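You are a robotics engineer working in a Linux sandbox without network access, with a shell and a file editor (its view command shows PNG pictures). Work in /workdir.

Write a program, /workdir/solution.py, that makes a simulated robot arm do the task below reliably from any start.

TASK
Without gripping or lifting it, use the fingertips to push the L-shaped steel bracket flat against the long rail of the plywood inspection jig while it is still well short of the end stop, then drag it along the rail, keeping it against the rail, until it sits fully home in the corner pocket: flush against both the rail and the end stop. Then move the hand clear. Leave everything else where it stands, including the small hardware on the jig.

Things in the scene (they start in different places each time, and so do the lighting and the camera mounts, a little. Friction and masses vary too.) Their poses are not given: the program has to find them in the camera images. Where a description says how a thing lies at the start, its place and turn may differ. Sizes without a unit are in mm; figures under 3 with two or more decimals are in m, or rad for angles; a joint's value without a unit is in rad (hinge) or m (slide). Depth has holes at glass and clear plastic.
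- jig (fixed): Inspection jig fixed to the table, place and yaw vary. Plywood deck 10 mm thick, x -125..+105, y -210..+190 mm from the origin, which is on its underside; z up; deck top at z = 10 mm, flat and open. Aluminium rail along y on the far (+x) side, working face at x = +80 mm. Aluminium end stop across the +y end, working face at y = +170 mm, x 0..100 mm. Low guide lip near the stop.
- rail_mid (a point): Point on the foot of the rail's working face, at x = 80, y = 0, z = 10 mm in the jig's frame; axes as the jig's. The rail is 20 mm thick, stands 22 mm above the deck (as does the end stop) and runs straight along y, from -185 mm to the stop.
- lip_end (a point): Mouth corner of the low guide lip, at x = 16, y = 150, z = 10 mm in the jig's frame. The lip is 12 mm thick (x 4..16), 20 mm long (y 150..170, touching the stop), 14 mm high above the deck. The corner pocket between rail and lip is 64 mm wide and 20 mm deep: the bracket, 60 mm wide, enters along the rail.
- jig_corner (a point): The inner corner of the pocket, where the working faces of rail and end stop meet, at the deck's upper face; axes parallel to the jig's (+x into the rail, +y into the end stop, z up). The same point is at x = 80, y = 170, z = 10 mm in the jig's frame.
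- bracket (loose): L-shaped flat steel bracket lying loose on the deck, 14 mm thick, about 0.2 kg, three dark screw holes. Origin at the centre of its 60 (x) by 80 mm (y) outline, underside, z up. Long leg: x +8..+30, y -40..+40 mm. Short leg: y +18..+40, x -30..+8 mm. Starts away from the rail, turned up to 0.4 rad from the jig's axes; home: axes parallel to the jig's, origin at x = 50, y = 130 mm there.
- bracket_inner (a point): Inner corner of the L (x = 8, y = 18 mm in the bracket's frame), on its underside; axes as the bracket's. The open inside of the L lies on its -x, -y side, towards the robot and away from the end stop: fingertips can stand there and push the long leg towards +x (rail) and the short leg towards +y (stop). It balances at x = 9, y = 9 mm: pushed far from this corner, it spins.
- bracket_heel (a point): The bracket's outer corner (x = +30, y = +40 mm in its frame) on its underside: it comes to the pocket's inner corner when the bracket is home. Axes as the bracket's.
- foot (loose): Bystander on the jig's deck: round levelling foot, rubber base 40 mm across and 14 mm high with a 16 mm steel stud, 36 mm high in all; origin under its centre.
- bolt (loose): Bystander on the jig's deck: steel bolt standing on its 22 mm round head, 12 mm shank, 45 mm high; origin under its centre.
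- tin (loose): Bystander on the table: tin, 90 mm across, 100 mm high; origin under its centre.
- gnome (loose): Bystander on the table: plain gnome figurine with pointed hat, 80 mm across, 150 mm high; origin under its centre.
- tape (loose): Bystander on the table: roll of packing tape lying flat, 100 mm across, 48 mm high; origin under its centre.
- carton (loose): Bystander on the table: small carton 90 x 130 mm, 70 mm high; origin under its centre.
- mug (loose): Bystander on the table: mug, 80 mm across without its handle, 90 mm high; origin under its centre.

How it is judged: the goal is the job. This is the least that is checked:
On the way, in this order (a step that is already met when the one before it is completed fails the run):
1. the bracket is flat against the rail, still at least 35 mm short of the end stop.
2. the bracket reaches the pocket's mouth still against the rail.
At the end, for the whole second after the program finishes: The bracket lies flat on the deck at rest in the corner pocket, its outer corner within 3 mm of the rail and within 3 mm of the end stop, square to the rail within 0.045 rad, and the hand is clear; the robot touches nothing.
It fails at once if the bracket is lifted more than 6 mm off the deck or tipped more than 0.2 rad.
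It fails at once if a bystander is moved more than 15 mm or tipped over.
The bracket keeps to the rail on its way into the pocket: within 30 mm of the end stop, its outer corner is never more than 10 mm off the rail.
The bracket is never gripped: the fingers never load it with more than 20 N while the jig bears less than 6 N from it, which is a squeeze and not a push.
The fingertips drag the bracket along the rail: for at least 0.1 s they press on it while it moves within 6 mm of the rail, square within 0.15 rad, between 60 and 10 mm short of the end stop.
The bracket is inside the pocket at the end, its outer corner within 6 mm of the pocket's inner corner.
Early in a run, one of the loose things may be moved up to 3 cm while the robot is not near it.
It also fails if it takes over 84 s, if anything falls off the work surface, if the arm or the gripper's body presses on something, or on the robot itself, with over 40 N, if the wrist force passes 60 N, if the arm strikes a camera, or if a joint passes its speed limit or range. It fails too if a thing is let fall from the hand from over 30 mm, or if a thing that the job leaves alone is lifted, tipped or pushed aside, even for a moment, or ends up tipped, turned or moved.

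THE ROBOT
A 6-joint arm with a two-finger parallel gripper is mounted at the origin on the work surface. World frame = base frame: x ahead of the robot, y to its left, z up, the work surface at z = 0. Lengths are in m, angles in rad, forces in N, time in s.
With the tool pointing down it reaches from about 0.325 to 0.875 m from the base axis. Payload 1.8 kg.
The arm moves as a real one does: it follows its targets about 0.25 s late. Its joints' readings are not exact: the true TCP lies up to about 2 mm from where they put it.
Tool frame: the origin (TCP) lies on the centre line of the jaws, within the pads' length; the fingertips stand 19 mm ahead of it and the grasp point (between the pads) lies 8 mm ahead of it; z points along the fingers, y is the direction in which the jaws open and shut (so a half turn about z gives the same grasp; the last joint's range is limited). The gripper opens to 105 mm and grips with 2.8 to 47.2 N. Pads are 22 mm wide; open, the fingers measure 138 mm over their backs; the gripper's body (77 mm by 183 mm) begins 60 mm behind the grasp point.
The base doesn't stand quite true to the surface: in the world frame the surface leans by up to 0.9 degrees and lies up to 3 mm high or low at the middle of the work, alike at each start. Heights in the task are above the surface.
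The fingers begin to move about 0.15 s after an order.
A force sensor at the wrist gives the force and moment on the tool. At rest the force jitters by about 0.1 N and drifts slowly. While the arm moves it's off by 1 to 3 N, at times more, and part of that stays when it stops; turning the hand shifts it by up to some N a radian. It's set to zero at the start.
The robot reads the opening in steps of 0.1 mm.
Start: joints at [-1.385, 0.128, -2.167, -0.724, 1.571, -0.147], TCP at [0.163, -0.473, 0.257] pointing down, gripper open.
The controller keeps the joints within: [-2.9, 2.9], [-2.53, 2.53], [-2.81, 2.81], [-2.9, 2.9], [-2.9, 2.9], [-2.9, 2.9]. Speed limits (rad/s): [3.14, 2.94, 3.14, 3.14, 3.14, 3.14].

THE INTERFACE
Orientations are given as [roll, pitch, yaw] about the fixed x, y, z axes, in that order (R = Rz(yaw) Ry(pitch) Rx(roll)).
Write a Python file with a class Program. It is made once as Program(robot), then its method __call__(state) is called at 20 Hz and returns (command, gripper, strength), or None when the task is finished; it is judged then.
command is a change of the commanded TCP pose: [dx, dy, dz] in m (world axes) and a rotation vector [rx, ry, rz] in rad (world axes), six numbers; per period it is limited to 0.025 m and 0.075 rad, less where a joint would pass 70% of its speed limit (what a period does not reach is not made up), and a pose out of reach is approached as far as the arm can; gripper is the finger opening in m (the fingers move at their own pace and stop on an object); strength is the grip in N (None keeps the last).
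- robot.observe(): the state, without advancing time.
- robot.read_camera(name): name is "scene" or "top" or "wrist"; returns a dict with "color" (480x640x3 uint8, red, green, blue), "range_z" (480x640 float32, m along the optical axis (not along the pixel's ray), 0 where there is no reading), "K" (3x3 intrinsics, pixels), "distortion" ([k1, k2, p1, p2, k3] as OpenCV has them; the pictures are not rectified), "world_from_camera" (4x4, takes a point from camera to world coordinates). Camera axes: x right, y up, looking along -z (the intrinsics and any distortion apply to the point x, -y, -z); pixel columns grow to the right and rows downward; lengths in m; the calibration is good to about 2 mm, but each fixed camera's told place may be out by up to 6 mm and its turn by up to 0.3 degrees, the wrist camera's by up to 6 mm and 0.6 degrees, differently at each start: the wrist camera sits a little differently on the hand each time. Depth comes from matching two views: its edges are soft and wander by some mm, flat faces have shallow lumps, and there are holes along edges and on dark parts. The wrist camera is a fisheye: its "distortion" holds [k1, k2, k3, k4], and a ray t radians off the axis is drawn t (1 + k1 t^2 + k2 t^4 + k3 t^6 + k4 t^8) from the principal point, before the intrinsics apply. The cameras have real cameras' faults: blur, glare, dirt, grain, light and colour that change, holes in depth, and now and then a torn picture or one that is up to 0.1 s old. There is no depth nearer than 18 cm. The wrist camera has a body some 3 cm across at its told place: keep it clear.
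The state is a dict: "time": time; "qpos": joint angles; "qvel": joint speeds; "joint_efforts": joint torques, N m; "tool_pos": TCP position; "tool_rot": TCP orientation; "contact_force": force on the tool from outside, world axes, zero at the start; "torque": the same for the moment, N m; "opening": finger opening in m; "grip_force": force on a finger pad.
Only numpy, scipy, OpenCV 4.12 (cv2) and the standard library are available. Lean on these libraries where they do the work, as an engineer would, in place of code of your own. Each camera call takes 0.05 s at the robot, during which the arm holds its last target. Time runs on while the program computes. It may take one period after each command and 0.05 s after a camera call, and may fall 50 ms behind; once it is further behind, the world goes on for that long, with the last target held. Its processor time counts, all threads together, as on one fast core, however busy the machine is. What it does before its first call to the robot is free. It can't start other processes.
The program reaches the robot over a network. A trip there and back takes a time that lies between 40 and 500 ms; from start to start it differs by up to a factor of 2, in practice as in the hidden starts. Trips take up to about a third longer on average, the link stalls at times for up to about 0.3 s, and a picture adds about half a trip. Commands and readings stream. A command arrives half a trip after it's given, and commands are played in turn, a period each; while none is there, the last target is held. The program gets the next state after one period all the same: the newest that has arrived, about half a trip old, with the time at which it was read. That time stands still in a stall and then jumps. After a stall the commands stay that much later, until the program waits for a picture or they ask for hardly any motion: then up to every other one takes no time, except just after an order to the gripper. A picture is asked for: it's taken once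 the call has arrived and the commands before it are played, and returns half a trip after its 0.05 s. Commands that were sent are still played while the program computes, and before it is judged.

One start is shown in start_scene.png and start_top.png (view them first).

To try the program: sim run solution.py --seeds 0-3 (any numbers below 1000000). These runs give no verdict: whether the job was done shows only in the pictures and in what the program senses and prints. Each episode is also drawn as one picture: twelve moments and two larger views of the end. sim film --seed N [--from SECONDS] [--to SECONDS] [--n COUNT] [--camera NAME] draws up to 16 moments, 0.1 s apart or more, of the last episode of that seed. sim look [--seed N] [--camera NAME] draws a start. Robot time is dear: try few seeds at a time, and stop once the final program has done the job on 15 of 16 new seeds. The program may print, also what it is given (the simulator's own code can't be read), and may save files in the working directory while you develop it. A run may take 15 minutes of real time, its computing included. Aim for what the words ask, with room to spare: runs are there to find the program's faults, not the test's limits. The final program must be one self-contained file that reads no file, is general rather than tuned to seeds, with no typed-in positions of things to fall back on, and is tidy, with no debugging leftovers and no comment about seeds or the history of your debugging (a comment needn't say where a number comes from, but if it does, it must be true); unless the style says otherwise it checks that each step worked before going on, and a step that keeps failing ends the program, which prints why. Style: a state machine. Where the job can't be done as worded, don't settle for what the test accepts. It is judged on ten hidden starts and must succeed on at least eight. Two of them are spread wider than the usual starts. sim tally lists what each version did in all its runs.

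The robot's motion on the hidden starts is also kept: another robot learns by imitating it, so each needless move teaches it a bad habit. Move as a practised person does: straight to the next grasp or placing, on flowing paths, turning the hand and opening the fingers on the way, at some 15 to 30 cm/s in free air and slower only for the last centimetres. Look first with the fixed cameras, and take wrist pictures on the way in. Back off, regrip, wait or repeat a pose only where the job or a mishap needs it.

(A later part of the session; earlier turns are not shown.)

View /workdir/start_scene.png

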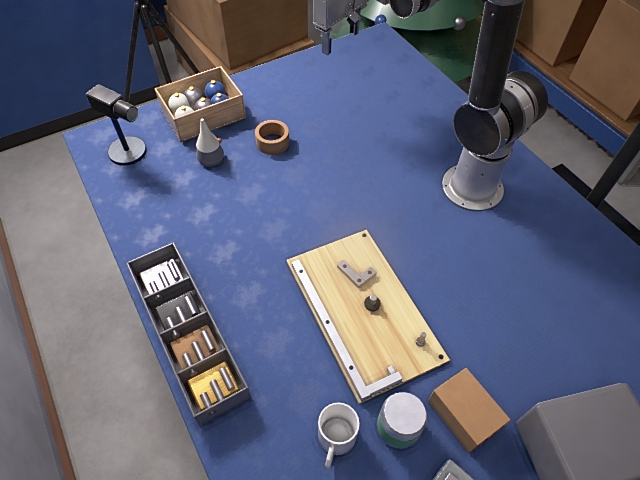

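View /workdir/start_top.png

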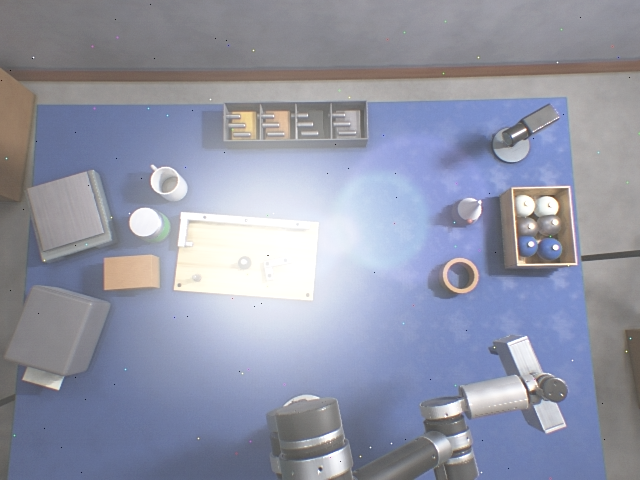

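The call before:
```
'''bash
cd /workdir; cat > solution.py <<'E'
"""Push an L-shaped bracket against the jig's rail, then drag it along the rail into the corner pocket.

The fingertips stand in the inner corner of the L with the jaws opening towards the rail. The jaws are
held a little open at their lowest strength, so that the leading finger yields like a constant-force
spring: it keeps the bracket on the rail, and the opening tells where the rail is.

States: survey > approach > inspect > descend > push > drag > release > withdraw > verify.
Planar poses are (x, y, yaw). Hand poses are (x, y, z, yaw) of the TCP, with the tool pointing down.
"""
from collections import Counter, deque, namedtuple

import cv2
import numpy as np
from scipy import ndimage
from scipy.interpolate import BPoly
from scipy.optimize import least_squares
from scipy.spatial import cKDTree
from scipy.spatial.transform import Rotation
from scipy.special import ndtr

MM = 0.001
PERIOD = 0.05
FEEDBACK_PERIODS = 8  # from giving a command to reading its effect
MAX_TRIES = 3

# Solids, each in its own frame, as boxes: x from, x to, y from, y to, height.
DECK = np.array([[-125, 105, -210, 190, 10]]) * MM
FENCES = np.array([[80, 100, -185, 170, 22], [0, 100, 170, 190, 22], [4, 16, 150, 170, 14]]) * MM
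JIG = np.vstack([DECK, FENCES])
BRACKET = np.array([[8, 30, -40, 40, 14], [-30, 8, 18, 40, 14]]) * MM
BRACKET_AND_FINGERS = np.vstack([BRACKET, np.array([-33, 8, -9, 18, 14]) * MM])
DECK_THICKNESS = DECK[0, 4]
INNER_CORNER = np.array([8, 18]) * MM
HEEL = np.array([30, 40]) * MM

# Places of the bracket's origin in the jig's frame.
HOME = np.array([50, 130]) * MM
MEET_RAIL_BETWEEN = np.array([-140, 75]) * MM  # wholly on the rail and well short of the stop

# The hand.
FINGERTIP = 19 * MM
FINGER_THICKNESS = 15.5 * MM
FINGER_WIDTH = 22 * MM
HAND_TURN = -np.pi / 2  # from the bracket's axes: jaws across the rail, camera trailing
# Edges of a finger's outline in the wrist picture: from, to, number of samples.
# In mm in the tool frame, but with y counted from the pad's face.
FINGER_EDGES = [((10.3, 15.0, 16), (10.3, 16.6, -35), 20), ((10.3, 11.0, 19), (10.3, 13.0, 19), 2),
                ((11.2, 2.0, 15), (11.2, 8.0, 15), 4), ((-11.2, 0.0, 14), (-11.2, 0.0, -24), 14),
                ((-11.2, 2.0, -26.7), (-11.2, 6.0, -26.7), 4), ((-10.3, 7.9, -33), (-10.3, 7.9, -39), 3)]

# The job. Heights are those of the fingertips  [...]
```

```text
seed 0: ran (16.67 s, 0.42 s of it while the program computed)
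  peaks (forces smoothed over 0.04 s; joint_speed as a share of its limit): {'wrist_N': 21.51, 'joint_speed': 0.28}
  printed:
    id a_59046
    the bracket is home: -0.8 mm from the rail, -0.5 mm from the stop, turned 0.003 rad
seed 8: ran (42.29 s, 0.88 s of it while the program computed)
  peaks (forces smoothed over 0.04 s; joint_speed as a share of its limit): {'wrist_N': 36.41, 'joint_speed': 0.32}
  printed:
    id a_52545
    drag failed: the bracket jammed 250 mm short of the end stop
    verify failed: the bracket lies -0.9 mm from the rail, 3.9 mm from the stop, turned -0.004 rad
    verify failed: the bracket lies -1.7 mm from the rail, 2.2 mm from the stop, turned -0.019 rad
    the bracket is home: -1.2 mm from the rail, 0.7 mm from the stop, turned -0.012 rad
seed 0 drawn, picture: /workdir/pics/film_10_0.png
seed 8 drawn, picture: /workdir/pics/film_10_8.png
2 run
data/a_52545.pkl
push     6.24 [ -92.8 -141.8    6.0] [ -93.0 -142.7    9.3] [  -0.2    0.4    0.1] op  0.0  0.5 gap 135.3 yaw -0.424 j1 12
push     6.42 [ -89.9 -140.7    6.0] [ -92.9 -142.8    8.0] [   0.1    0.4    0.1] op  0.0  0.5 gap 135.2 yaw -0.423 j1 12
push     6.58 [ -84.8 -139.2    6.0] [ -93.0 -142.7    7.7] [   0.2    0.3    0.0] op  0.4  0.5 gap 135.2 yaw -0.423 j1 12
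push     6.72 [ -77.9 -138.3    6.0] [ -93.1 -142.5    7.3] [   0.3    0.1    0.1] op  1.8  0.5 gap 135.3 yaw -0.423 j1 13
push     6.88 [ -69.4 -137.2    6.0] [ -91.1 -141.3    7.8] [  -0.7   -0.3    0.2] op  3.6  0.5 gap 133.3 yaw -0.420 j1 13
push     7.02 [ -60.8 -136.2    6.0] [ -86.9 -140.2    7.1] [  -0.7    0.1    0.4] op  5.3  0.6 gap 129.1 yaw -0.416 j1 13
push     7.17 [ -52.3 -135.3    6.0] [ -80.9 -139.0    5.9] [  -1.2   -0.2    2.2] op  7.1  1.9 gap 122.5 yaw -0.393 j1 13
push     7.33 [ -43.7 -134.5    6.0] [ -73.2 -137.8    4.9] [  -0.7   -0.6    1.0] op  8.9  3.7 gap 113.8 yaw -0.357 j1 13
push     7.48 [ -35.1 -133.8    6.0] [ -65.0 -136.7    4.6] [  -0.8    0.4    0.3] op 10.7  5.5 gap 104.7 yaw -0.319 j1 13
push     7.62 [ -26.5 -133.1    6.0] [ -57.0 -136.0    5.6] [  -0.5   -0.3   -0.8] op 12.4  7.1 gap 96.0 yaw -0.285 j1 12
push     7.78 [ -17.9 -132.5    6.0] [ -47.5 -135.3    6.5] [   0.1    0.4   -0.5] op 14.2  8.9 gap 85.6 yaw -0.243 j1 12
push     7.92 [  -9.3 -132.0    6.0] [ -38.7 -134.7    7.1] [  -0.3   -1.3   -0.8] op 16.0 10.7 gap 75.8 yaw -0.205 j1 12
push     8.08 [  -0.7 -131.6    6.0] [ -29.2 -134.2    8.1] [  -0.3   -0.7   -0.5] op 17.7 12.6 gap 65.4 yaw -0.163 j1 12
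push     8.23 [   8.3 -131.2    6.0] [ -20.0 -133.8    9.3] [  -1.1   -0.9   -0.2] op 18.0 14.3 gap 55.4 yaw -0.124 j1 12
push     8.38 [  17.6 -130.2    6.0] [ -11.6 -133.4   10.1] [  -0.9   -1.0    1.1] op 18.0 16.1 gap 46.0 yaw -0.087 j1 12
push     8.51 [  24.2 -129.6    6.0] [  -4.5 -132.8    8.6] [  -1.1   -0.8    1.6] op 18.0 17.5 gap 38.2 yaw -0.053 j1 13
push     8.65 [  28.5 -129.1    6.0] [   3.3 -132.1    7.4] [  -0.7   -0.7    1.6] op 18.0 18.0 gap 30.2 yaw -0.022 j1 13
push     8.83 [  32.2 -128.8    6.0] [  14.2 -131.1    7.0] [  -0.9   -1.0    0.7] op 18.0 18.0 gap 19.3 yaw -0.005 j1 12
push     8.96 [  35.7 -128.6    6.0] [  20.3 -130.5    6.9] [   0.3   -1.7    1.6] op 18.0 18.0 gap 13.2 yaw 0.000 j1 12
push     9.12 [  37.0 -128.6    6.0] [  26.3 -129.9    6.9] [  -0.3   -2.0    1.8] op 18.0 18.0 gap  7.2 yaw 0.002 j1 12
push     9.27 [  37.4 -128.6    6.0] [  30.2 -129.5    6.9] [  -0.8   -0.7    1.4] op 18.0 18.0 gap  3.3 yaw 0.001 j1 12
push     9.43 [  37.9 -128.6    6.0] [  33.9 -129.3    6.9] [  -4.9   -1.1    5.2] op 18.0 17.2 gap  0.0 yaw 0.001 j1 12
drag     9.54 [  38.3 -126.8    5.8] [  35.5 -129.3    6.9] [  -5.2   -0.9    5.4] op 18.0 13.9 gap  0.0 yaw 0.000 j1 13
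drag     9.69 [  38.4 -122.3    5.7] [  36.6 -129.3    6.9] [  -6.0   -1.0    6.1] op 18.0 11.9 gap -0.0 yaw 0.000 j1 13
drag     9.87 [  38.3 -115.1    5.5] [  37.3 -129.3    6.9] [  -6.7   -1.9    6.6] op 18.0 10.4 gap  0.0 yaw 0.000 j1 13
drag     9.99 [  38.3 -105.2    5.4] [  37.4 -129.2    6.9] [  -9.6   -5.9    9.0] op 18.0 10.2 gap -0.0 yaw -0.001 j1 17
drag    10.15 [  38.2  -92.6    5.2] [  37.7 -127.5    6.9] [ -14.3   -8.6   11.6] op 18.0  9.7 gap -0.0 yaw -0.002 j1 20
drag    10.29 [  38.0  -79.1    5.0] [  38.5 -123.2    6.9] [ -16.5   -8.5   12.6] op 18.0  8.2 gap -0.1 yaw -0.003 j1 20
push    16.64 [  39.5  -82.6    6.0] [  39.1  -84.6    8.6] [   0.1   -0.0   -0.1] op  0.0  0.5 gap  3.2 yaw -0.016 j1 12
push    16.77 [  42.3  -79.9    6.0] [  39.2  -84.2    8.1] [   0.2   -0.0    0.4] op  0.0  0.5 gap  3.1 yaw -0.016 j1 12
push    16.94 [  40.5  -78.6    6.0] [  39.1  -84.0    7.6] [   0.2   -0.1    0.2] op  5.7  0.5 gap  3.1 yaw -0.016 j1 12
push    17.06 [  36.9  -78.6    6.0] [  39.0  -83.3    7.1] [   0.2   -0.1    0.6] op 12.2  0.5 gap  3.3 yaw -0.016 j1 13
push    17.23 [  33.5  -78.7    6.0] [  39.0  -80.5    6.2] [  -0.1   -0.1    0.5] op 18.0  0.5 gap  3.3 yaw -0.016 j1 12
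push    17.38 [  36.4  -78.7    6.0] [  39.6  -79.3    6.3] [  -0.5   -1.1    0.2] op 18.0  6.4 gap -0.3 yaw -0.014 j1 12
drag    17.53 [  36.9  -78.4    6.0] [  39.3  -79.3    6.2] [  -3.4   -2.3    4.9] op 18.0  8.4 gap -1.0 yaw -0.009 j1 9
drag    17.60 [  36.9  -75.7    6.0] [  38.4  -79.0    6.2] [  -3.2   -3.6    6.5] op 18.0 10.7 gap -1.2 yaw -0.005 j1 7
drag    17.84 [  37.1  -70.3    6.0] [  36.9  -78.9    5.8] [  -5.4   -4.1    9.4] op 18.0 13.7 gap -1.2 yaw -0.002 j1 8
drag    17.98 [  37.4  -62.2    6.0] [  36.9  -78.9    5.7] [  -5.5   -4.4    9.5] op 18.0 13.7 gap -1.2 yaw -0.001 j1 10
drag    18.12 [  37.6  -51.4    6.0] [  36.9  -78.9    5.8] [  -5.6   -4.5    9.5] op 18.0 13.7 gap -1.2 yaw -0.001 j1 16
drag    18.28 [  37.8  -38.2    6.0] [  37.1  -77.0    5.8] [  -5.3   -5.0    8.9] op 18.0 13.3 gap -1.2 yaw -0.001 j1 17
drag    18.43 [  38.0  -24.7    6.0] [  37.7  -71.5    5.7] [  -5.4   -5.1    6.8] op 18.0 12.0 gap -1.2 yaw -0.001 j1 17
drag    18.58 [  38.0  -11.2    6.0] [  38.3  -63.3    5.7] [  -5.0   -4.7    8.7] op 18.0 11.0 gap -1.3 yaw -0.001 j1 17
drag    18.73 [  38.0    2.3    6.0] [  38.6  -52.5    5.6] [  -5.6   -5.6    8.3] op 18.0 10.6 gap -1.4 yaw -0.001 j1 17
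drag    18.88 [  37.9   15.8    6.0] [  38.8  -40.5    5.5] [  -5.2   -5.2    8.9] op 18.0 10.2 gap -1.4 yaw -0.001 j1 17
drag    19.02 [  37.8   29.3    6.0] [  38.9  -27.1    5.5] [  -6.0   -5.3    9.0] op 18.0 10.1 gap -1.5 yaw -0.001 j1 16
drag    19.19 [  37.7   42.8    6.0] [  38.9  -12.1    5.4] [  -5.9   -4.2    7.9] op 18.0 10.4 gap -1.6 yaw -0.001 j1 16
drag    19.34 [  37.7   56.3    6.0] [  38.7    1.5    5.3] [  -4.7   -4.5    6.2] op 18.0 10.9 gap -1.6 yaw -0.000 j1 16
drag    19.48 [  37.8   69.8    6.0] [  38.3   14.6    5.3] [  -5.6   -2.2    2.2] op 18.0 11.8 gap -1.7 yaw 0.000 j1 15
drag    19.64 [  37.9   83.3    6.0] [  37.6   29.2    5.3] [  -5.6   -1.1   -1.4] op 18.0 13.3 gap -1.8 yaw 0.001 j1 14
drag    19.78 [  38.2   96.8    6.0] [  36.7   42.0    5.4] [  -6.1   -1.5   -1.9] op 18.0 15.2 gap -1.9 yaw 0.001 j1 14
drag    19.93 [  38.7  110.3    6.0] [  35.6   55.6    5.6] [  -3.3   -0.8   -2.5] op 18.0 17.5 gap -1.9 yaw 0.001 j1 14
drag    20.09 [  39.4  123.3    6.0] [  35.5   70.1    5.9] [  -5.5   -0.9   -1.1] op 18.0 17.9 gap -2.0 yaw 0.000 j1 14
drag    20.22 [  39.9  132.6    5.9] [  36.2   81.6    6.7] [  -5.3   -1.3   -2.5] op 18.0 16.6 gap -2.0 yaw 0.001 j1 14
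drag    20.38 [  40.4  138.3    5.8] [  36.5   95.9    6.5] [  -5.8   -2.4   -1.6] op 18.0 16.2 gap -2.1 yaw 0.001 j1 14
drag    20.52 [  40.8  141.8    5.7] [  36.9  109.3    6.4] [  -6.1   -1.2   -2.8] op 18.0 15.5 gap -2.2 yaw 0.001 j1 13
drag    20.52 [  40.8  141.8    5.7] [  36.9  109.3    6.4] [  -6.1   -1.2   -2.8] op 18.0 15.5 gap -2.2 yaw 0.001 j1 13
drag    20.84 [  41.0  142.4    5.7] [  37.9  131.4    6.2] [  -5.2   -1.4   -2.1] op 18.0 13.7 gap -2.3 yaw 0.002 j1 11
release 20.99 [  41.1  141.5    5.6] [  38.4  136.3    6.2] [  -5.8  -11.8   -0.6] op 18.0 12.7 gap -2.2 yaw 0.001 j1 14
release 21.12 [  41.1  137.0    5.6] [  38.7  136.5    6.0] [ -10.6  -16.8    3.4] op 18.0 12.1 gap -2.3 yaw -0.002 j1 20
release 21.27 [  41.1  135.9    5.6] [  38.8  136.6    5.8] [ -12.3  -20.8    4.7] op 18.0 12.1 gap -2.3 yaw -0.004 j1 22
release 21.43 [  41.1  134.9    5.6] [  38.8  136.6    5.6] [ -12.3  -21.6    4.8] op 18.0 12.1 gap -2.3 yaw -0.004 j1 18
release 21.58 [  41.1  133.8    5.6] [  38.8  136.6    5.6] [ -12.4  -21.8    4.6] op 18.0 12.1 gap -2.3 yaw -0.004 j1 7
release 21.73 [  41.1  132.8    5.5] [  38.8  136.6    5.6] [ -11.1  -22.3    3.8] op 18.0 12.1 gap -2.3 yaw -0.000 j1 1
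release 21.88 [  41.1  131.7    5.5] [  38.8  136.6    5.6] [  -9.2  -22.3    2.7] op 18.0 12.0 gap -2.3 yaw 0.002 j1 -3
release 22.03 [  41.1  130.7    5.5] [  38.9  136.4    5.6] [  -5.5  -13.7   -0.5] op 18.0 11.8 gap -2.3 yaw 0.003 j1 -5
release 22.18 [  41.1  129.6    5.5] [  39.0  136.3    5.6] [  -5.8  -10.2   -0.8] op 18.0 11.6 gap -2.3 yaw 0.005 j1 -7
release 22.34 [  41.1  128.4    5.5] [  39.1  136.3    5.6] [  -5.6   -6.7   -1.2] op 10.9 11.5 gap -2.3 yaw 0.006 j1 -8
release 22.48 [  41.1  126.9    5.5] [  39.1  136.1    5.6] [  -5.5   -3.5   -1.3] op  8.0 11.3 gap -2.3 yaw 0.007 j1 -10
release 22.63 [  41.1  125.4    5.5] [  39.2  136.1    5.6] [  -5.4   -0.2   -1.8] op  0.0 11.2 gap -2.3 yaw 0.009 j1 -12
release 22.77 [  41.1  125.4    5.5] [  39.3  135.6    5.6] [  -5.7    0.5   -2.0] op  0.0 10.9 gap -2.3 yaw 0.009 j1 -13
withdraw22.93 [  41.1  125.4    6.2] [  40.3  133.2    6.0] [  -3.9    1.0   -1.8] op  0.0  8.8 gap -2.2 yaw 0.009 j1 -13
withdraw23.07 [  41.1  125.4   16.3] [  42.7  128.9    7.3] [  -0.1   -0.1   -0.2] op  0.0  1.8 gap -1.1 yaw 0.004 j1 -11
withdraw23.23 [  41.1  125.4   38.7] [  41.9  125.7    6.6] [   0.0   -0.4    0.2] op  0.0  0.5 gap  0.3 yaw 0.001 j1 -11
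withdraw23.39 [  41.1  125.4   73.3] [  41.2  124.9    6.0] [   0.2   -0.4    0.1] op  0.0  0.5 gap  1.1 yaw -0.000 j1 -11
withdraw23.50 [  41.1  125.4  111.6] [  41.0  124.9    8.0] [   0.9   -0.2    0.1] op  0.0  0.5 gap  1.3 yaw -0.000 j1 -11
withdraw23.68 [  41.1  125.4  138.0] [  40.9  124.8   26.4] [  -0.1   -0.0    0.0] op  0.0  0.5 gap  1.3 yaw -0.000 j1 -11
withdraw23.80 [  41.1  125.4  152.3] [  41.6  124.9   47.3] [   2.0   -0.4   -0.6] op  0.0  0.5 gap  0.7 yaw -0.000 j1 -11
withdraw23.96 [  41.1  125.4  155.0] [  40.3  124.8   82.6] [  -0.1   -0.3    0.0] op  0.0  0.5 gap  2.0 yaw -0.000 j1 -11
withdraw24.14 [  41.1  125.4  155.0] [  38.3  124.6  120.7] [  -0.5   -0.8    0.6] op  0.0  0.5 gap  3.9 yaw -0.000 j1 -11
withdraw24.29 [  41.1  125.4  155.0] [  38.2  124.6  141.6] [   0.4   -0.5    0.5] op  0.0  0.5 gap  4.0 yaw -0.000 j1 -11
push    27.12 [  38.3  128.9    6.0] [  36.9  125.7    9.3] [   0.9   -0.7   -0.0] op  0.0  0.5 gap  5.4 yaw -0.013 j1 12
push    27.27 [  40.5  131.1    6.0] [  36.3  127.1    7.1] [   0.3   -0.3    0.1] op  0.0  0.5 gap  6.0 yaw -0.011 j1 12
push    27.42 [  41.1  133.4    6.0] [  37.3  127.8    7.3] [   0.4   -0.3    0.1] op  3.5  0.5 gap  5.0 yaw -0.010 j1 12
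push    27.57 [  37.3  133.4    6.0] [  38.4  128.4    7.5] [  -0.0   -0.6   -0.2] op 10.9  0.5 gap  3.8 yaw -0.010 j1 12
push    27.73 [  33.6  133.4    6.0] [  41.6  130.4    8.5] [  -0.1   -0.5   -0.4] op 18.0  0.5 gap  0.6 yaw -0.010 j1 12
push    27.86 [  36.4  133.4    6.0] [  42.1  132.0    8.3] [  -2.1   -2.8    3.8] op 18.0  2.6 gap -0.9 yaw -0.008 j1 12
push    28.03 [  37.1  133.4    6.0] [  41.5  132.9    8.1] [  -0.9   -2.6    4.4] op 18.0  3.8 gap -0.9 yaw -0.007 j1 13
drag    28.17 [  37.4  134.0    6.0] [  36.0  132.9    5.0] [  -3.5   -1.1    3.9] op 18.0 15.1 gap -1.0 yaw -0.005 j1 11
drag    28.33 [  38.0  134.9    6.0] [  35.0  132.9    4.6] [  -5.4   -2.7    5.2] op 18.0 17.2 gap -1.0 yaw -0.002 j1 11
drag    28.48 [  38.5  135.8    6.0] [  35.0  132.9    4.6] [  -5.3   -3.0    5.3] op 18.0 17.2 gap -1.0 yaw -0.002 j1 12
drag    28.62 [  39.1  136.7    6.0] [  35.0  132.9    4.6] [  -5.3   -2.9    5.5] op 18.0 17.2 gap -1.0 yaw -0.002 j1 14
drag    28.77 [  39.7  137.6    6.0] [  34.9  133.0    4.6] [  -5.5   -4.0    5.5] op 18.0 17.3 gap -1.1 yaw -0.002 j1 14
drag    28.93 [  40.2  138.5    6.0] [  34.6  134.2    4.6] [  -5.1   -3.9    5.2] op 18.0 17.8 gap -1.0 yaw 0.000 j1 13
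drag    29.07 [  40.9  139.4    6.0] [  34.7  135.0    4.6] [  -5.4   -2.5    0.5] op 18.0 17.8 gap -1.0 yaw 0.002 j1 12
drag    29.23 [  41.4  140.3    6.0] [  34.9  136.2    4.6] [  -5.4   -2.3   -0.2] op 18.0 17.2 gap -1.0 yaw 0.002 j1 12
drag    29.37 [  41.9  141.2    6.0] [  35.4  136.3    4.6] [  -5.5   -7.5   -1.3] op 18.0 16.3 gap -1.1 yaw 0.001 j1 15
release 29.52 [  42.1  138.5    6.0] [  35.9  136.4    4.6] [  -5.6  -11.3   -2.5] op 18.0 15.2 gap -1.0 yaw -0.001 j1 18
release 29.67 [  42.1  135.1    5.9] [  36.4  136.4    4.7] [  -6.3  -13.5   -2.8] op 18.0 14.3 gap -1.1 yaw -0.002 j1 19
release 29.82 [  42.1  134.1    5.9] [  36.7  136.5    4.7] [  -9.4  -16.2   -0.4] op 18.0 13.7 gap -1.1 yaw -0.002 j1 19
release 29.98 [  42.1  133.0    5.9] [  36.8  136.5    4.7] [  -9.7  -16.3    0.1] op 18.0 13.6 gap -1.1 yaw -0.002 j1 8
release 30.13 [  42.1  132.0    5.9] [  36.8  136.5    4.7] [  -6.6  -16.7   -2.1] op 18.0 13.6 gap -1.1 yaw 0.000 j1 1
release 30.26 [  42.1  130.9    5.9] [  36.9  136.4    4.7] [  -5.5  -16.3   -2.9] op 18.0 13.4 gap -1.1 yaw 0.003 j1 -3
release 30.43 [  42.1  129.9    5.9] [  36.9  136.3    4.7] [  -5.5  -10.8   -3.2] op 18.0 13.3 gap -1.0 yaw 0.005 j1 -5
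release 30.58 [  42.1  128.7    5.9] [  37.0  136.2    4.7] [  -5.3   -5.8   -3.2] op 12.6 13.2 gap -1.1 yaw 0.007 j1 -9
release 30.73 [  42.1  127.2    5.9] [  37.0  136.1    4.8] [  -5.3   -3.3   -2.9] op  9.7 13.1 gap -1.1 yaw 0.008 j1 -10
release 30.88 [  42.1  125.7    5.9] [  37.1  136.0    4.8] [  -5.4   -0.4   -2.4] op  0.0 12.8 gap -1.0 yaw 0.009 j1 -12
release 31.02 [  42.1  125.7    5.9] [  37.3  135.6    4.8] [  -4.3    0.3   -2.6] op  0.0 12.4 gap -1.0 yaw 0.010 j1 -13
withdraw31.18 [  42.1  125.7    8.6] [  39.0  132.1    5.6] [   0.7   -0.2    0.4] op  0.0  8.9 gap -0.9 yaw 0.008 j1 -12
withdraw31.33 [  42.1  125.7   22.8] [  40.6  127.8    6.1] [   0.3   -1.2   -0.2] op  0.0  1.0 gap  1.5 yaw 0.003 j1 -10
withdraw31.46 [  42.1  125.7   49.2] [  41.1  126.1    6.3] [   0.3   -0.8   -0.1] op  0.0  0.5 gap  1.2 yaw 0.001 j1 -11
withdraw31.62 [  42.1  125.7   87.3] [  41.3  125.4    6.5] [   0.4   -0.2   -1.2] op  0.0  0.5 gap  0.9 yaw -0.000 j1 -11
withdraw31.77 [  42.1  125.7  121.8] [  42.7  125.4   16.5] [  -0.0   -0.6   -0.8] op  0.0  0.5 gap -0.4 yaw -0.000 j1 -11
withdraw31.93 [  42.1  125.7  144.2] [  45.8  125.6   41.3] [   0.6   -0.2   -0.9] op  0.0  0.5 gap -3.6 yaw -0.000 j1 -11
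withdraw32.07 [  42.1  125.7  154.3] [  45.9  125.6   71.6] [   0.8   -1.0   -0.5] op  0.0  0.5 gap -3.6 yaw -0.000 j1 -11
withdraw32.23 [  42.1  125.7  155.0] [  42.5  125.3  106.4] [   0.1   -1.4    0.7] op  0.0  0.5 gap -0.2 yaw -0.000 j1 -11
withdraw32.38 [  42.1  125.7  155.0] [  42.4  125.3  134.9] [   0.2   -0.9    1.2] op  0.0  0.5 gap -0.1 yaw -0.000 j1 -11
push    35.23 [  39.1  132.0    6.0] [  38.4  129.9    8.4] [   0.1    0.2    0.3] op  0.0  0.5 gap  3.9 yaw -0.014 j1 11
push    35.34 [  41.8  134.6    6.0] [  38.4  130.3    7.8] [  -0.2    0.1    0.5] op  0.0  0.5 gap  3.9 yaw -0.013 j1 12
push    35.52 [  40.4  136.0    6.0] [  38.2  130.5    7.4] [   0.1   -0.1    0.5] op  5.4  0.5 gap  4.1 yaw -0.013 j1 12
push    35.67 [  36.9  136.0    6.0] [  37.8  131.0    6.7] [  -0.1   -0.0    0.3] op 12.1  0.5 gap  4.5 yaw -0.014 j1 12
push    35.83 [  33.6  135.9    6.0] [  40.5  133.1    7.5] [   0.8   -0.3    0.1] op 18.0  0.5 gap  1.7 yaw -0.013 j1 12
push    35.98 [  36.4  135.9    6.0] [  40.9  134.8    7.3] [  -2.0   -1.1    0.9] op 18.0  5.8 gap -1.3 yaw -0.011 j1 12
push    36.11 [  37.2  135.9    6.0] [  40.8  135.4    7.3] [  -1.6   -1.1    1.1] op 18.0  6.2 gap -1.4 yaw -0.010 j1 12
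drag    36.27 [  37.3  136.8    6.0] [  36.0  135.4    4.8] [  -6.0   -2.1    8.2] op 18.0 16.2 gap -1.6 yaw -0.005 j1 11
drag    36.43 [  37.8  137.7    6.0] [  35.8  135.3    4.8] [  -5.4   -3.0    6.9] op 18.0 16.4 gap -1.5 yaw -0.003 j1 11
drag    36.54 [  38.3  138.6    6.0] [  35.8  135.3    4.8] [  -5.5   -3.1    6.9] op 18.0 16.4 gap -1.5 yaw -0.003 j1 12
drag    36.73 [  38.8  139.5    6.0] [  35.8  135.3    4.8] [  -5.5   -3.1    7.0] op 18.0 16.4 gap -1.5 yaw -0.003 j1 15
drag    36.88 [  39.3  140.4    6.0] [  35.7  135.8    4.7] [  -5.7   -3.9    6.9] op 18.0 16.7 gap -1.5 yaw -0.002 j1 14
drag    37.02 [  39.9  141.3    6.0] [  35.5  136.6    4.7] [  -5.5   -6.5    7.0] op 18.0 17.2 gap -1.5 yaw -0.001 j1 14
drag    37.17 [  40.4  142.2    6.0] [  35.6  136.6    4.8] [  -5.5   -8.7    2.4] op 18.0 16.8 gap -1.5 yaw -0.001 j1 16
release 37.33 [  40.4  137.7    5.9] [  36.1  136.7    4.8] [  -5.6  -11.6    2.2] op 18.0 15.8 gap -1.5 yaw -0.002 j1 18
release 37.48 [  40.4  135.5    5.9] [  36.5  136.8    4.8] [  -5.5  -13.9    1.2] op 18.0 15.0 gap -1.5 yaw -0.003 j1 20
release 37.63 [  40.4  134.5    5.9] [  36.9  136.8    4.9] [  -5.7  -15.4    0.1] op 18.0 14.3 gap -1.5 yaw -0.003 j1 16
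release 37.76 [  40.4  133.4    5.9] [  36.9  136.9    4.9] [  -5.7  -15.4    0.5] op 18.0 14.3 gap -1.5 yaw -0.003 j1 6
release 37.91 [  40.4  132.4    5.9] [  36.9  136.8    4.9] [  -5.5  -15.7    0.3] op 18.0 14.3 gap -1.6 yaw 0.000 j1 -0
release 38.08 [  40.4  131.3    5.9] [  36.9  136.7    4.9] [  -5.5  -16.7    0.4] op 18.0 14.3 gap -1.6 yaw 0.003 j1 -5
release 38.23 [  40.4  130.3    5.9] [  37.0  136.6    4.9] [  -5.6   -9.0   -0.5] op 18.0 14.2 gap -1.5 yaw 0.005 j1 -7
release 38.37 [  40.4  128.9    5.9] [  37.0  136.5    4.9] [  -5.5   -5.2   -0.6] op 12.8 14.0 gap -1.5 yaw 0.007 j1 -9
release 38.53 [  40.4  127.4    5.9] [  37.1  136.4    4.9] [  -5.4   -1.9   -0.8] op  8.0 13.8 gap -1.5 yaw 0.008 j1 -11
release 38.67 [  40.4  126.4    5.8] [  37.2  136.3    4.9] [  -5.5    1.0   -0.3] op  0.0 13.6 gap -1.5 yaw 0.009 j1 -13
release 38.82 [  40.4  126.4    5.8] [  37.5  135.5    5.0] [  -1.2    0.7   -0.9] op  0.0 12.7 gap -1.4 yaw 0.010 j1 -14
withdraw38.96 [  40.4  126.4   11.9] [  39.1  131.6    5.6] [   0.1   -0.0    0.8] op  0.0  8.8 gap -0.9 yaw 0.006 j1 -11
withdraw39.13 [  40.4  126.4   30.2] [  40.6  127.4    6.1] [   0.1   -0.0    0.3] op  0.0  0.5 gap  1.7 yaw 0.001 j1 -10
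withdraw39.28 [  40.4  126.4   60.7] [  41.0  126.2    6.2] [   0.0    0.0    0.3] op  0.0  0.5 gap  1.3 yaw 0.000 j1 -11
withdraw39.42 [  40.4  126.4  100.2] [  40.8  125.9    8.9] [   0.2   -0.3    0.0] op  0.0  0.5 gap  1.4 yaw -0.000 j1 -11
withdraw39.58 [  40.4  126.4  130.6] [  40.4  125.9   23.7] [  -0.1   -0.8   -0.2] op  0.0  0.5 gap  1.9 yaw -0.000 j1 -11
withdraw39.73 [  40.4  126.4  148.9] [  41.2  126.0   51.5] [  -0.9    0.4    0.5] op  0.0  0.5 gap  1.0 yaw -0.000 j1 -11
withdraw39.80 [  40.4  126.4  155.0] [  41.0  126.0   66.2] [  -1.0    0.5    0.1] op  0.0  0.5 gap  1.2 yaw -0.000 j1 -11
withdraw40.02 [  40.4  126.4  155.0] [  37.7  125.7  113.4] [   0.3    0.5    0.1] op  0.0  0.5 gap  4.6 yaw -0.000 j1 -11
withdraw40.15 [  40.4  126.4  155.0] [  38.1  125.7  134.4] [  -0.1   -0.7    1.5] op  0.0  0.5 gap  4.1 yaw -0.000 j1 -11
withdraw40.32 [  40.4  126.4  155.0] [  38.4  125.7  145.7] [   0.0    0.2    0.2] op  0.0  0.5 gap  3.9 yaw -0.000 j1 -11
data/a_59046.pkl
push     5.83 [ -13.0  -43.4    6.0] [ -11.8  -40.9   10.2] [  -0.1    0.3   -0.3] op  0.0  0.5 gap 54.0 yaw 0.247 j1 -13
push     5.98 [ -12.0  -41.6    6.0] [ -11.8  -42.7    8.7] [   0.4    0.0    0.3] op  0.0  0.5 gap 54.0 yaw 0.244 j1 -11
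push     6.13 [  -9.5  -37.5    6.0] [ -12.7  -43.6    7.7] [  -0.3   -0.0   -0.2] op  0.0  0.5 gap 54.9 yaw 0.242 j1 -11
push     6.28 [  -4.5  -36.9    6.0] [ -12.9  -43.6    7.1] [  -0.4   -0.0   -0.1] op  3.0  0.5 gap 55.2 yaw 0.242 j1 -6
push     6.42 [   2.0  -35.9    6.0] [ -13.3  -43.6    6.2] [  -0.4    0.0   -0.2] op  6.8  0.5 gap 55.5 yaw 0.240 j1 7
push     6.58 [   8.8  -34.6    6.0] [  -9.5  -43.0    6.6] [  -0.6   -0.5   -0.1] op 10.9  1.4 gap 51.2 yaw 0.222 j1 14
push     6.73 [  15.6  -33.2    6.0] [  -3.7  -39.6    6.7] [  -1.0   -0.7    0.0] op 14.9  4.8 gap 43.8 yaw 0.191 j1 12
push     6.88 [  21.1  -31.9    6.0] [   2.6  -37.2    6.7] [  -0.3   -0.1    0.8] op 18.0  8.8 gap 35.5 yaw 0.148 j1 12
push     7.03 [  26.0  -31.2    6.0] [   9.2  -35.8    6.7] [  -0.0   -0.9    0.4] op 18.0 12.8 gap 26.9 yaw 0.099 j1 12
push     7.18 [  29.8  -30.8    6.0] [  15.6  -34.4    6.8] [  -0.8   -0.1    1.0] op 18.0 16.6 gap 18.6 yaw 0.053 j1 12
push     7.32 [  33.4  -30.5    6.0] [  20.7  -33.3    6.8] [  -0.1   -0.4    0.9] op 18.0 17.9 gap 12.9 yaw 0.021 j1 12
push     7.47 [  36.4  -30.5    6.0] [  25.8  -32.1    6.9] [  -0.4   -0.4    0.8] op 18.0 18.0 gap  7.7 yaw 0.006 j1 12
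push     7.63 [  37.1  -30.5    6.0] [  30.1  -31.4    6.9] [  -0.4   -0.6    0.7] op 18.0 18.0 gap  3.4 yaw 0.001 j1 12
push     7.78 [  37.6  -30.5    6.0] [  33.8  -31.0    6.9] [  -0.2   -0.1    0.9] op 18.0 18.0 gap -0.3 yaw 0.000 j1 12
push     7.92 [  38.0  -30.5    6.0] [  35.9  -30.9    6.9] [  -5.1   -0.6    6.1] op 18.0 17.2 gap -2.0 yaw -0.000 j1 12
drag     8.08 [  38.5  -28.7    5.8] [  36.9  -31.0    6.9] [  -4.7   -0.6    4.9] op 18.0 15.1 gap -2.0 yaw -0.000 j1 12
drag     8.22 [  38.8  -24.2    5.7] [  37.5  -30.9    6.9] [  -4.9   -0.8    5.0] op 18.0 13.9 gap -2.0 yaw -0.000 j1 12
drag     8.38 [  39.0  -17.0    5.5] [  38.1  -30.8    6.9] [  -4.9   -4.3    5.1] op 18.0 12.7 gap -2.0 yaw -0.001 j1 15
drag     8.52 [  39.0   -7.1    5.3] [  38.6  -29.5    6.9] [  -5.0   -4.1    5.3] op 18.0 11.6 gap -1.9 yaw -0.002 j1 16
drag     8.68 [  39.0    5.5    5.2] [  39.1  -24.5    6.8] [  -4.5   -4.8    5.1] op 18.0 10.8 gap -2.0 yaw -0.002 j1 16
drag     8.83 [  39.0   19.0    5.1] [  39.2  -17.2    6.5] [  -4.9   -4.4    4.8] op 18.0 10.7 gap -2.0 yaw -0.003 j1 16
drag     8.97 [  39.0   32.5    5.0] [  39.4   -8.5    6.5] [  -4.9   -5.4    6.2] op 18.0 10.3 gap -2.0 yaw -0.003 j1 16
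drag     9.12 [  38.9   46.0    4.9] [  39.5    4.3    6.4] [  -4.5   -4.6    6.3] op 18.0 10.1 gap -2.0 yaw -0.003 j1 16
drag     9.28 [  38.8   59.5    4.9] [  39.3   18.3    6.1] [  -4.5   -4.3    5.0] op 18.0 10.6 gap -2.1 yaw -0.002 j1 15
drag     9.43 [  38.8   73.0    4.9] [  39.2   31.7    6.0] [  -4.8   -3.9    5.8] op 18.0 10.8 gap -2.1 yaw -0.002 j1 15
drag     9.58 [  38.8   86.5    4.9] [  39.2   45.2    5.9] [  -4.4   -4.2    5.2] op 18.0 11.0 gap -2.2 yaw -0.002 j1 15
drag     9.72 [  38.8  100.0    4.9] [  39.1   57.2    5.8] [  -5.2   -4.5    4.6] op 18.0 11.3 gap -2.2 yaw -0.002 j1 15
drag     9.88 [  38.9  112.9    4.9] [  39.0   71.0    5.7] [  -5.1   -4.1    4.9] op 18.0 11.5 gap -2.3 yaw -0.002 j1 15
drag    10.03 [  38.9  121.5    4.9] [  38.9   84.4    5.6] [  -5.1   -3.1    3.6] op 18.0 11.8 gap -2.3 yaw -0.002 j1 15
drag    10.18 [  39.0  127.0    4.9] [  38.9   98.6    5.5] [  -5.0   -3.4    4.3] op 18.0 11.9 gap -2.3 yaw -0.002 j1 14
drag    10.32 [  39.1  130.6    4.9] [  38.8  109.3    5.4] [  -4.7   -4.3    4.4] op 18.0 12.1 gap -2.3 yaw -0.001 j1 13
drag    10.48 [  39.2  132.9    4.9] [  38.8  119.3    5.4] [  -4.3   -3.8    4.4] op 18.0 12.2 gap -2.4 yaw -0.001 j1 13
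drag    10.61 [  39.3  134.2    4.9] [  38.8  124.3    5.4] [  -4.5   -4.2    4.2] op 18.0 12.2 gap -2.4 yaw -0.001 j1 13
drag    10.78 [  39.4  135.1    4.9] [  38.9  128.9    5.3] [  -5.0   -4.2    4.3] op 18.0 12.1 gap -2.4 yaw -0.001 j1 13
drag    10.93 [  39.5  136.0    4.9] [  38.9  131.5    5.3] [  -4.6   -4.0    3.9] op 18.0 12.0 gap -2.4 yaw -0.001 j1 13
drag    11.08 [  39.6  136.9    4.9] [  39.0  133.0    5.3] [  -4.7   -4.0    3.7] op 18.0 11.8 gap -2.4 yaw -0.001 j1 13
drag    11.23 [  39.6  137.8    4.9] [  39.1  134.0    5.3] [  -4.8   -5.6    3.7] op 18.0 11.6 gap -2.5 yaw -0.001 j1 14
drag    11.37 [  39.7  138.7    4.9] [  39.1  134.5    5.1] [  -4.9   -5.8    3.2] op 18.0 11.6 gap -2.4 yaw -0.002 j1 14
drag    11.53 [  39.8  139.6    4.9] [  39.0  135.3    4.8] [  -4.8   -6.1    2.6] op 18.0 11.9 gap -2.4 yaw -0.002 j1 14
drag    11.68 [  39.9  140.5    4.9] [  38.9  136.1    4.6] [  -4.7   -6.3    2.4] op 18.0 12.0 gap -2.4 yaw -0.002 j1 15
drag    11.82 [  40.0  141.4    4.9] [  38.9  136.9    4.4] [  -4.8   -6.4    1.9] op 18.0 12.1 gap -2.4 yaw -0.002 j1 15
release 11.97 [  40.0  138.7    4.8] [  39.0  137.0    4.4] [  -7.3  -10.0    4.7] op 18.0 11.9 gap -2.4 yaw -0.003 j1 17
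release 12.13 [  40.0  135.4    4.8] [  39.0  137.1    4.4] [ -10.7  -13.6    8.0] op 18.0 11.9 gap -2.5 yaw -0.004 j1 18
release 12.26 [  40.0  134.3    4.8] [  39.1  137.2    4.4] [ -12.1  -14.6    9.5] op 18.0 11.8 gap -2.5 yaw -0.004 j1 16
release 12.43 [  40.0  133.3    4.8] [  39.1  137.1    4.4] [ -12.2  -14.5    9.5] op 18.0 11.8 gap -2.5 yaw -0.004 j1 5
release 12.58 [  40.0  132.2    4.8] [  39.1  137.1    4.4] [  -7.7  -14.2    6.4] op 18.0 11.6 gap -2.5 yaw -0.001 j1 0
release 12.72 [  40.0  131.2    4.8] [  39.2  137.1    4.4] [  -5.6  -14.2    4.8] op 18.0 11.6 gap -2.5 yaw 0.001 j1 -3
release 12.88 [  40.0  130.1    4.8] [  39.2  137.1    4.4] [  -4.7  -13.4    4.3] op 18.0 11.5 gap -2.4 yaw 0.002 j1 -7
release 13.03 [  40.0  128.9    4.7] [  39.3  136.9    4.4] [  -4.5   -6.5    3.1] op 10.8 11.4 gap -2.5 yaw 0.004 j1 -8
release 13.18 [  40.0  127.4    4.7] [  39.3  136.9    4.4] [  -4.6   -3.5    2.6] op  7.9 11.3 gap -2.4 yaw 0.006 j1 -11
release 13.33 [  40.0  125.9    4.7] [  39.4  136.8    4.4] [  -4.7   -0.7    2.3] op  0.0 11.2 gap -2.4 yaw 0.007 j1 -12
release 13.48 [  40.0  125.9    4.7] [  39.9  135.5    4.6] [  -0.4    0.8    0.1] op  0.0  9.8 gap -2.3 yaw 0.008 j1 -14
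withdraw13.62 [  40.0  125.9   10.9] [  39.7  130.4    3.7] [   0.5   -0.6   -0.5] op  0.0  4.3 gap  0.6 yaw 0.004 j1 -11
withdraw13.77 [  40.0  125.9   29.3] [  39.5  126.8    2.9] [   0.9   -0.5    0.3] op  0.0  0.5 gap  2.8 yaw 0.001 j1 -10
withdraw13.93 [  40.0  125.9   60.0] [  39.6  125.6    4.4] [   0.4   -0.8   -0.4] op  0.0  0.5 gap  2.7 yaw -0.000 j1 -11
withdraw14.07 [  40.0  125.9   99.8] [  41.0  125.6   14.0] [   1.1   -0.0    0.4] op  0.0  0.5 gap  1.2 yaw -0.000 j1 -11
withdraw14.23 [  40.0  125.9  130.4] [  40.7  125.5   34.0] [   0.5   -0.5   -1.0] op  0.0  0.5 gap  1.6 yaw -0.000 j1 -11
withdraw14.38 [  40.0  125.9  148.9] [  40.7  125.5   64.4] [   1.7   -1.5   -0.1] op  0.0  0.5 gap  1.5 yaw -0.000 j1 -11
withdraw14.52 [  40.0  125.9  155.0] [  38.3  125.1   94.3] [   0.8    0.3    0.6] op  0.0  0.5 gap  4.0 yaw -0.000 j1 -11
withdraw14.68 [  40.0  125.9  155.0] [  37.7  125.0  125.8] [   0.9   -0.5    0.2] op  0.0  0.5 gap  4.6 yaw -0.000 j1 -11
withdraw14.81 [  40.0  125.9  155.0] [  37.7  124.9  143.3] [   0.9    0.1    0.9] op  0.0  0.5 gap  4.6 yaw -0.000 j1 -11
```

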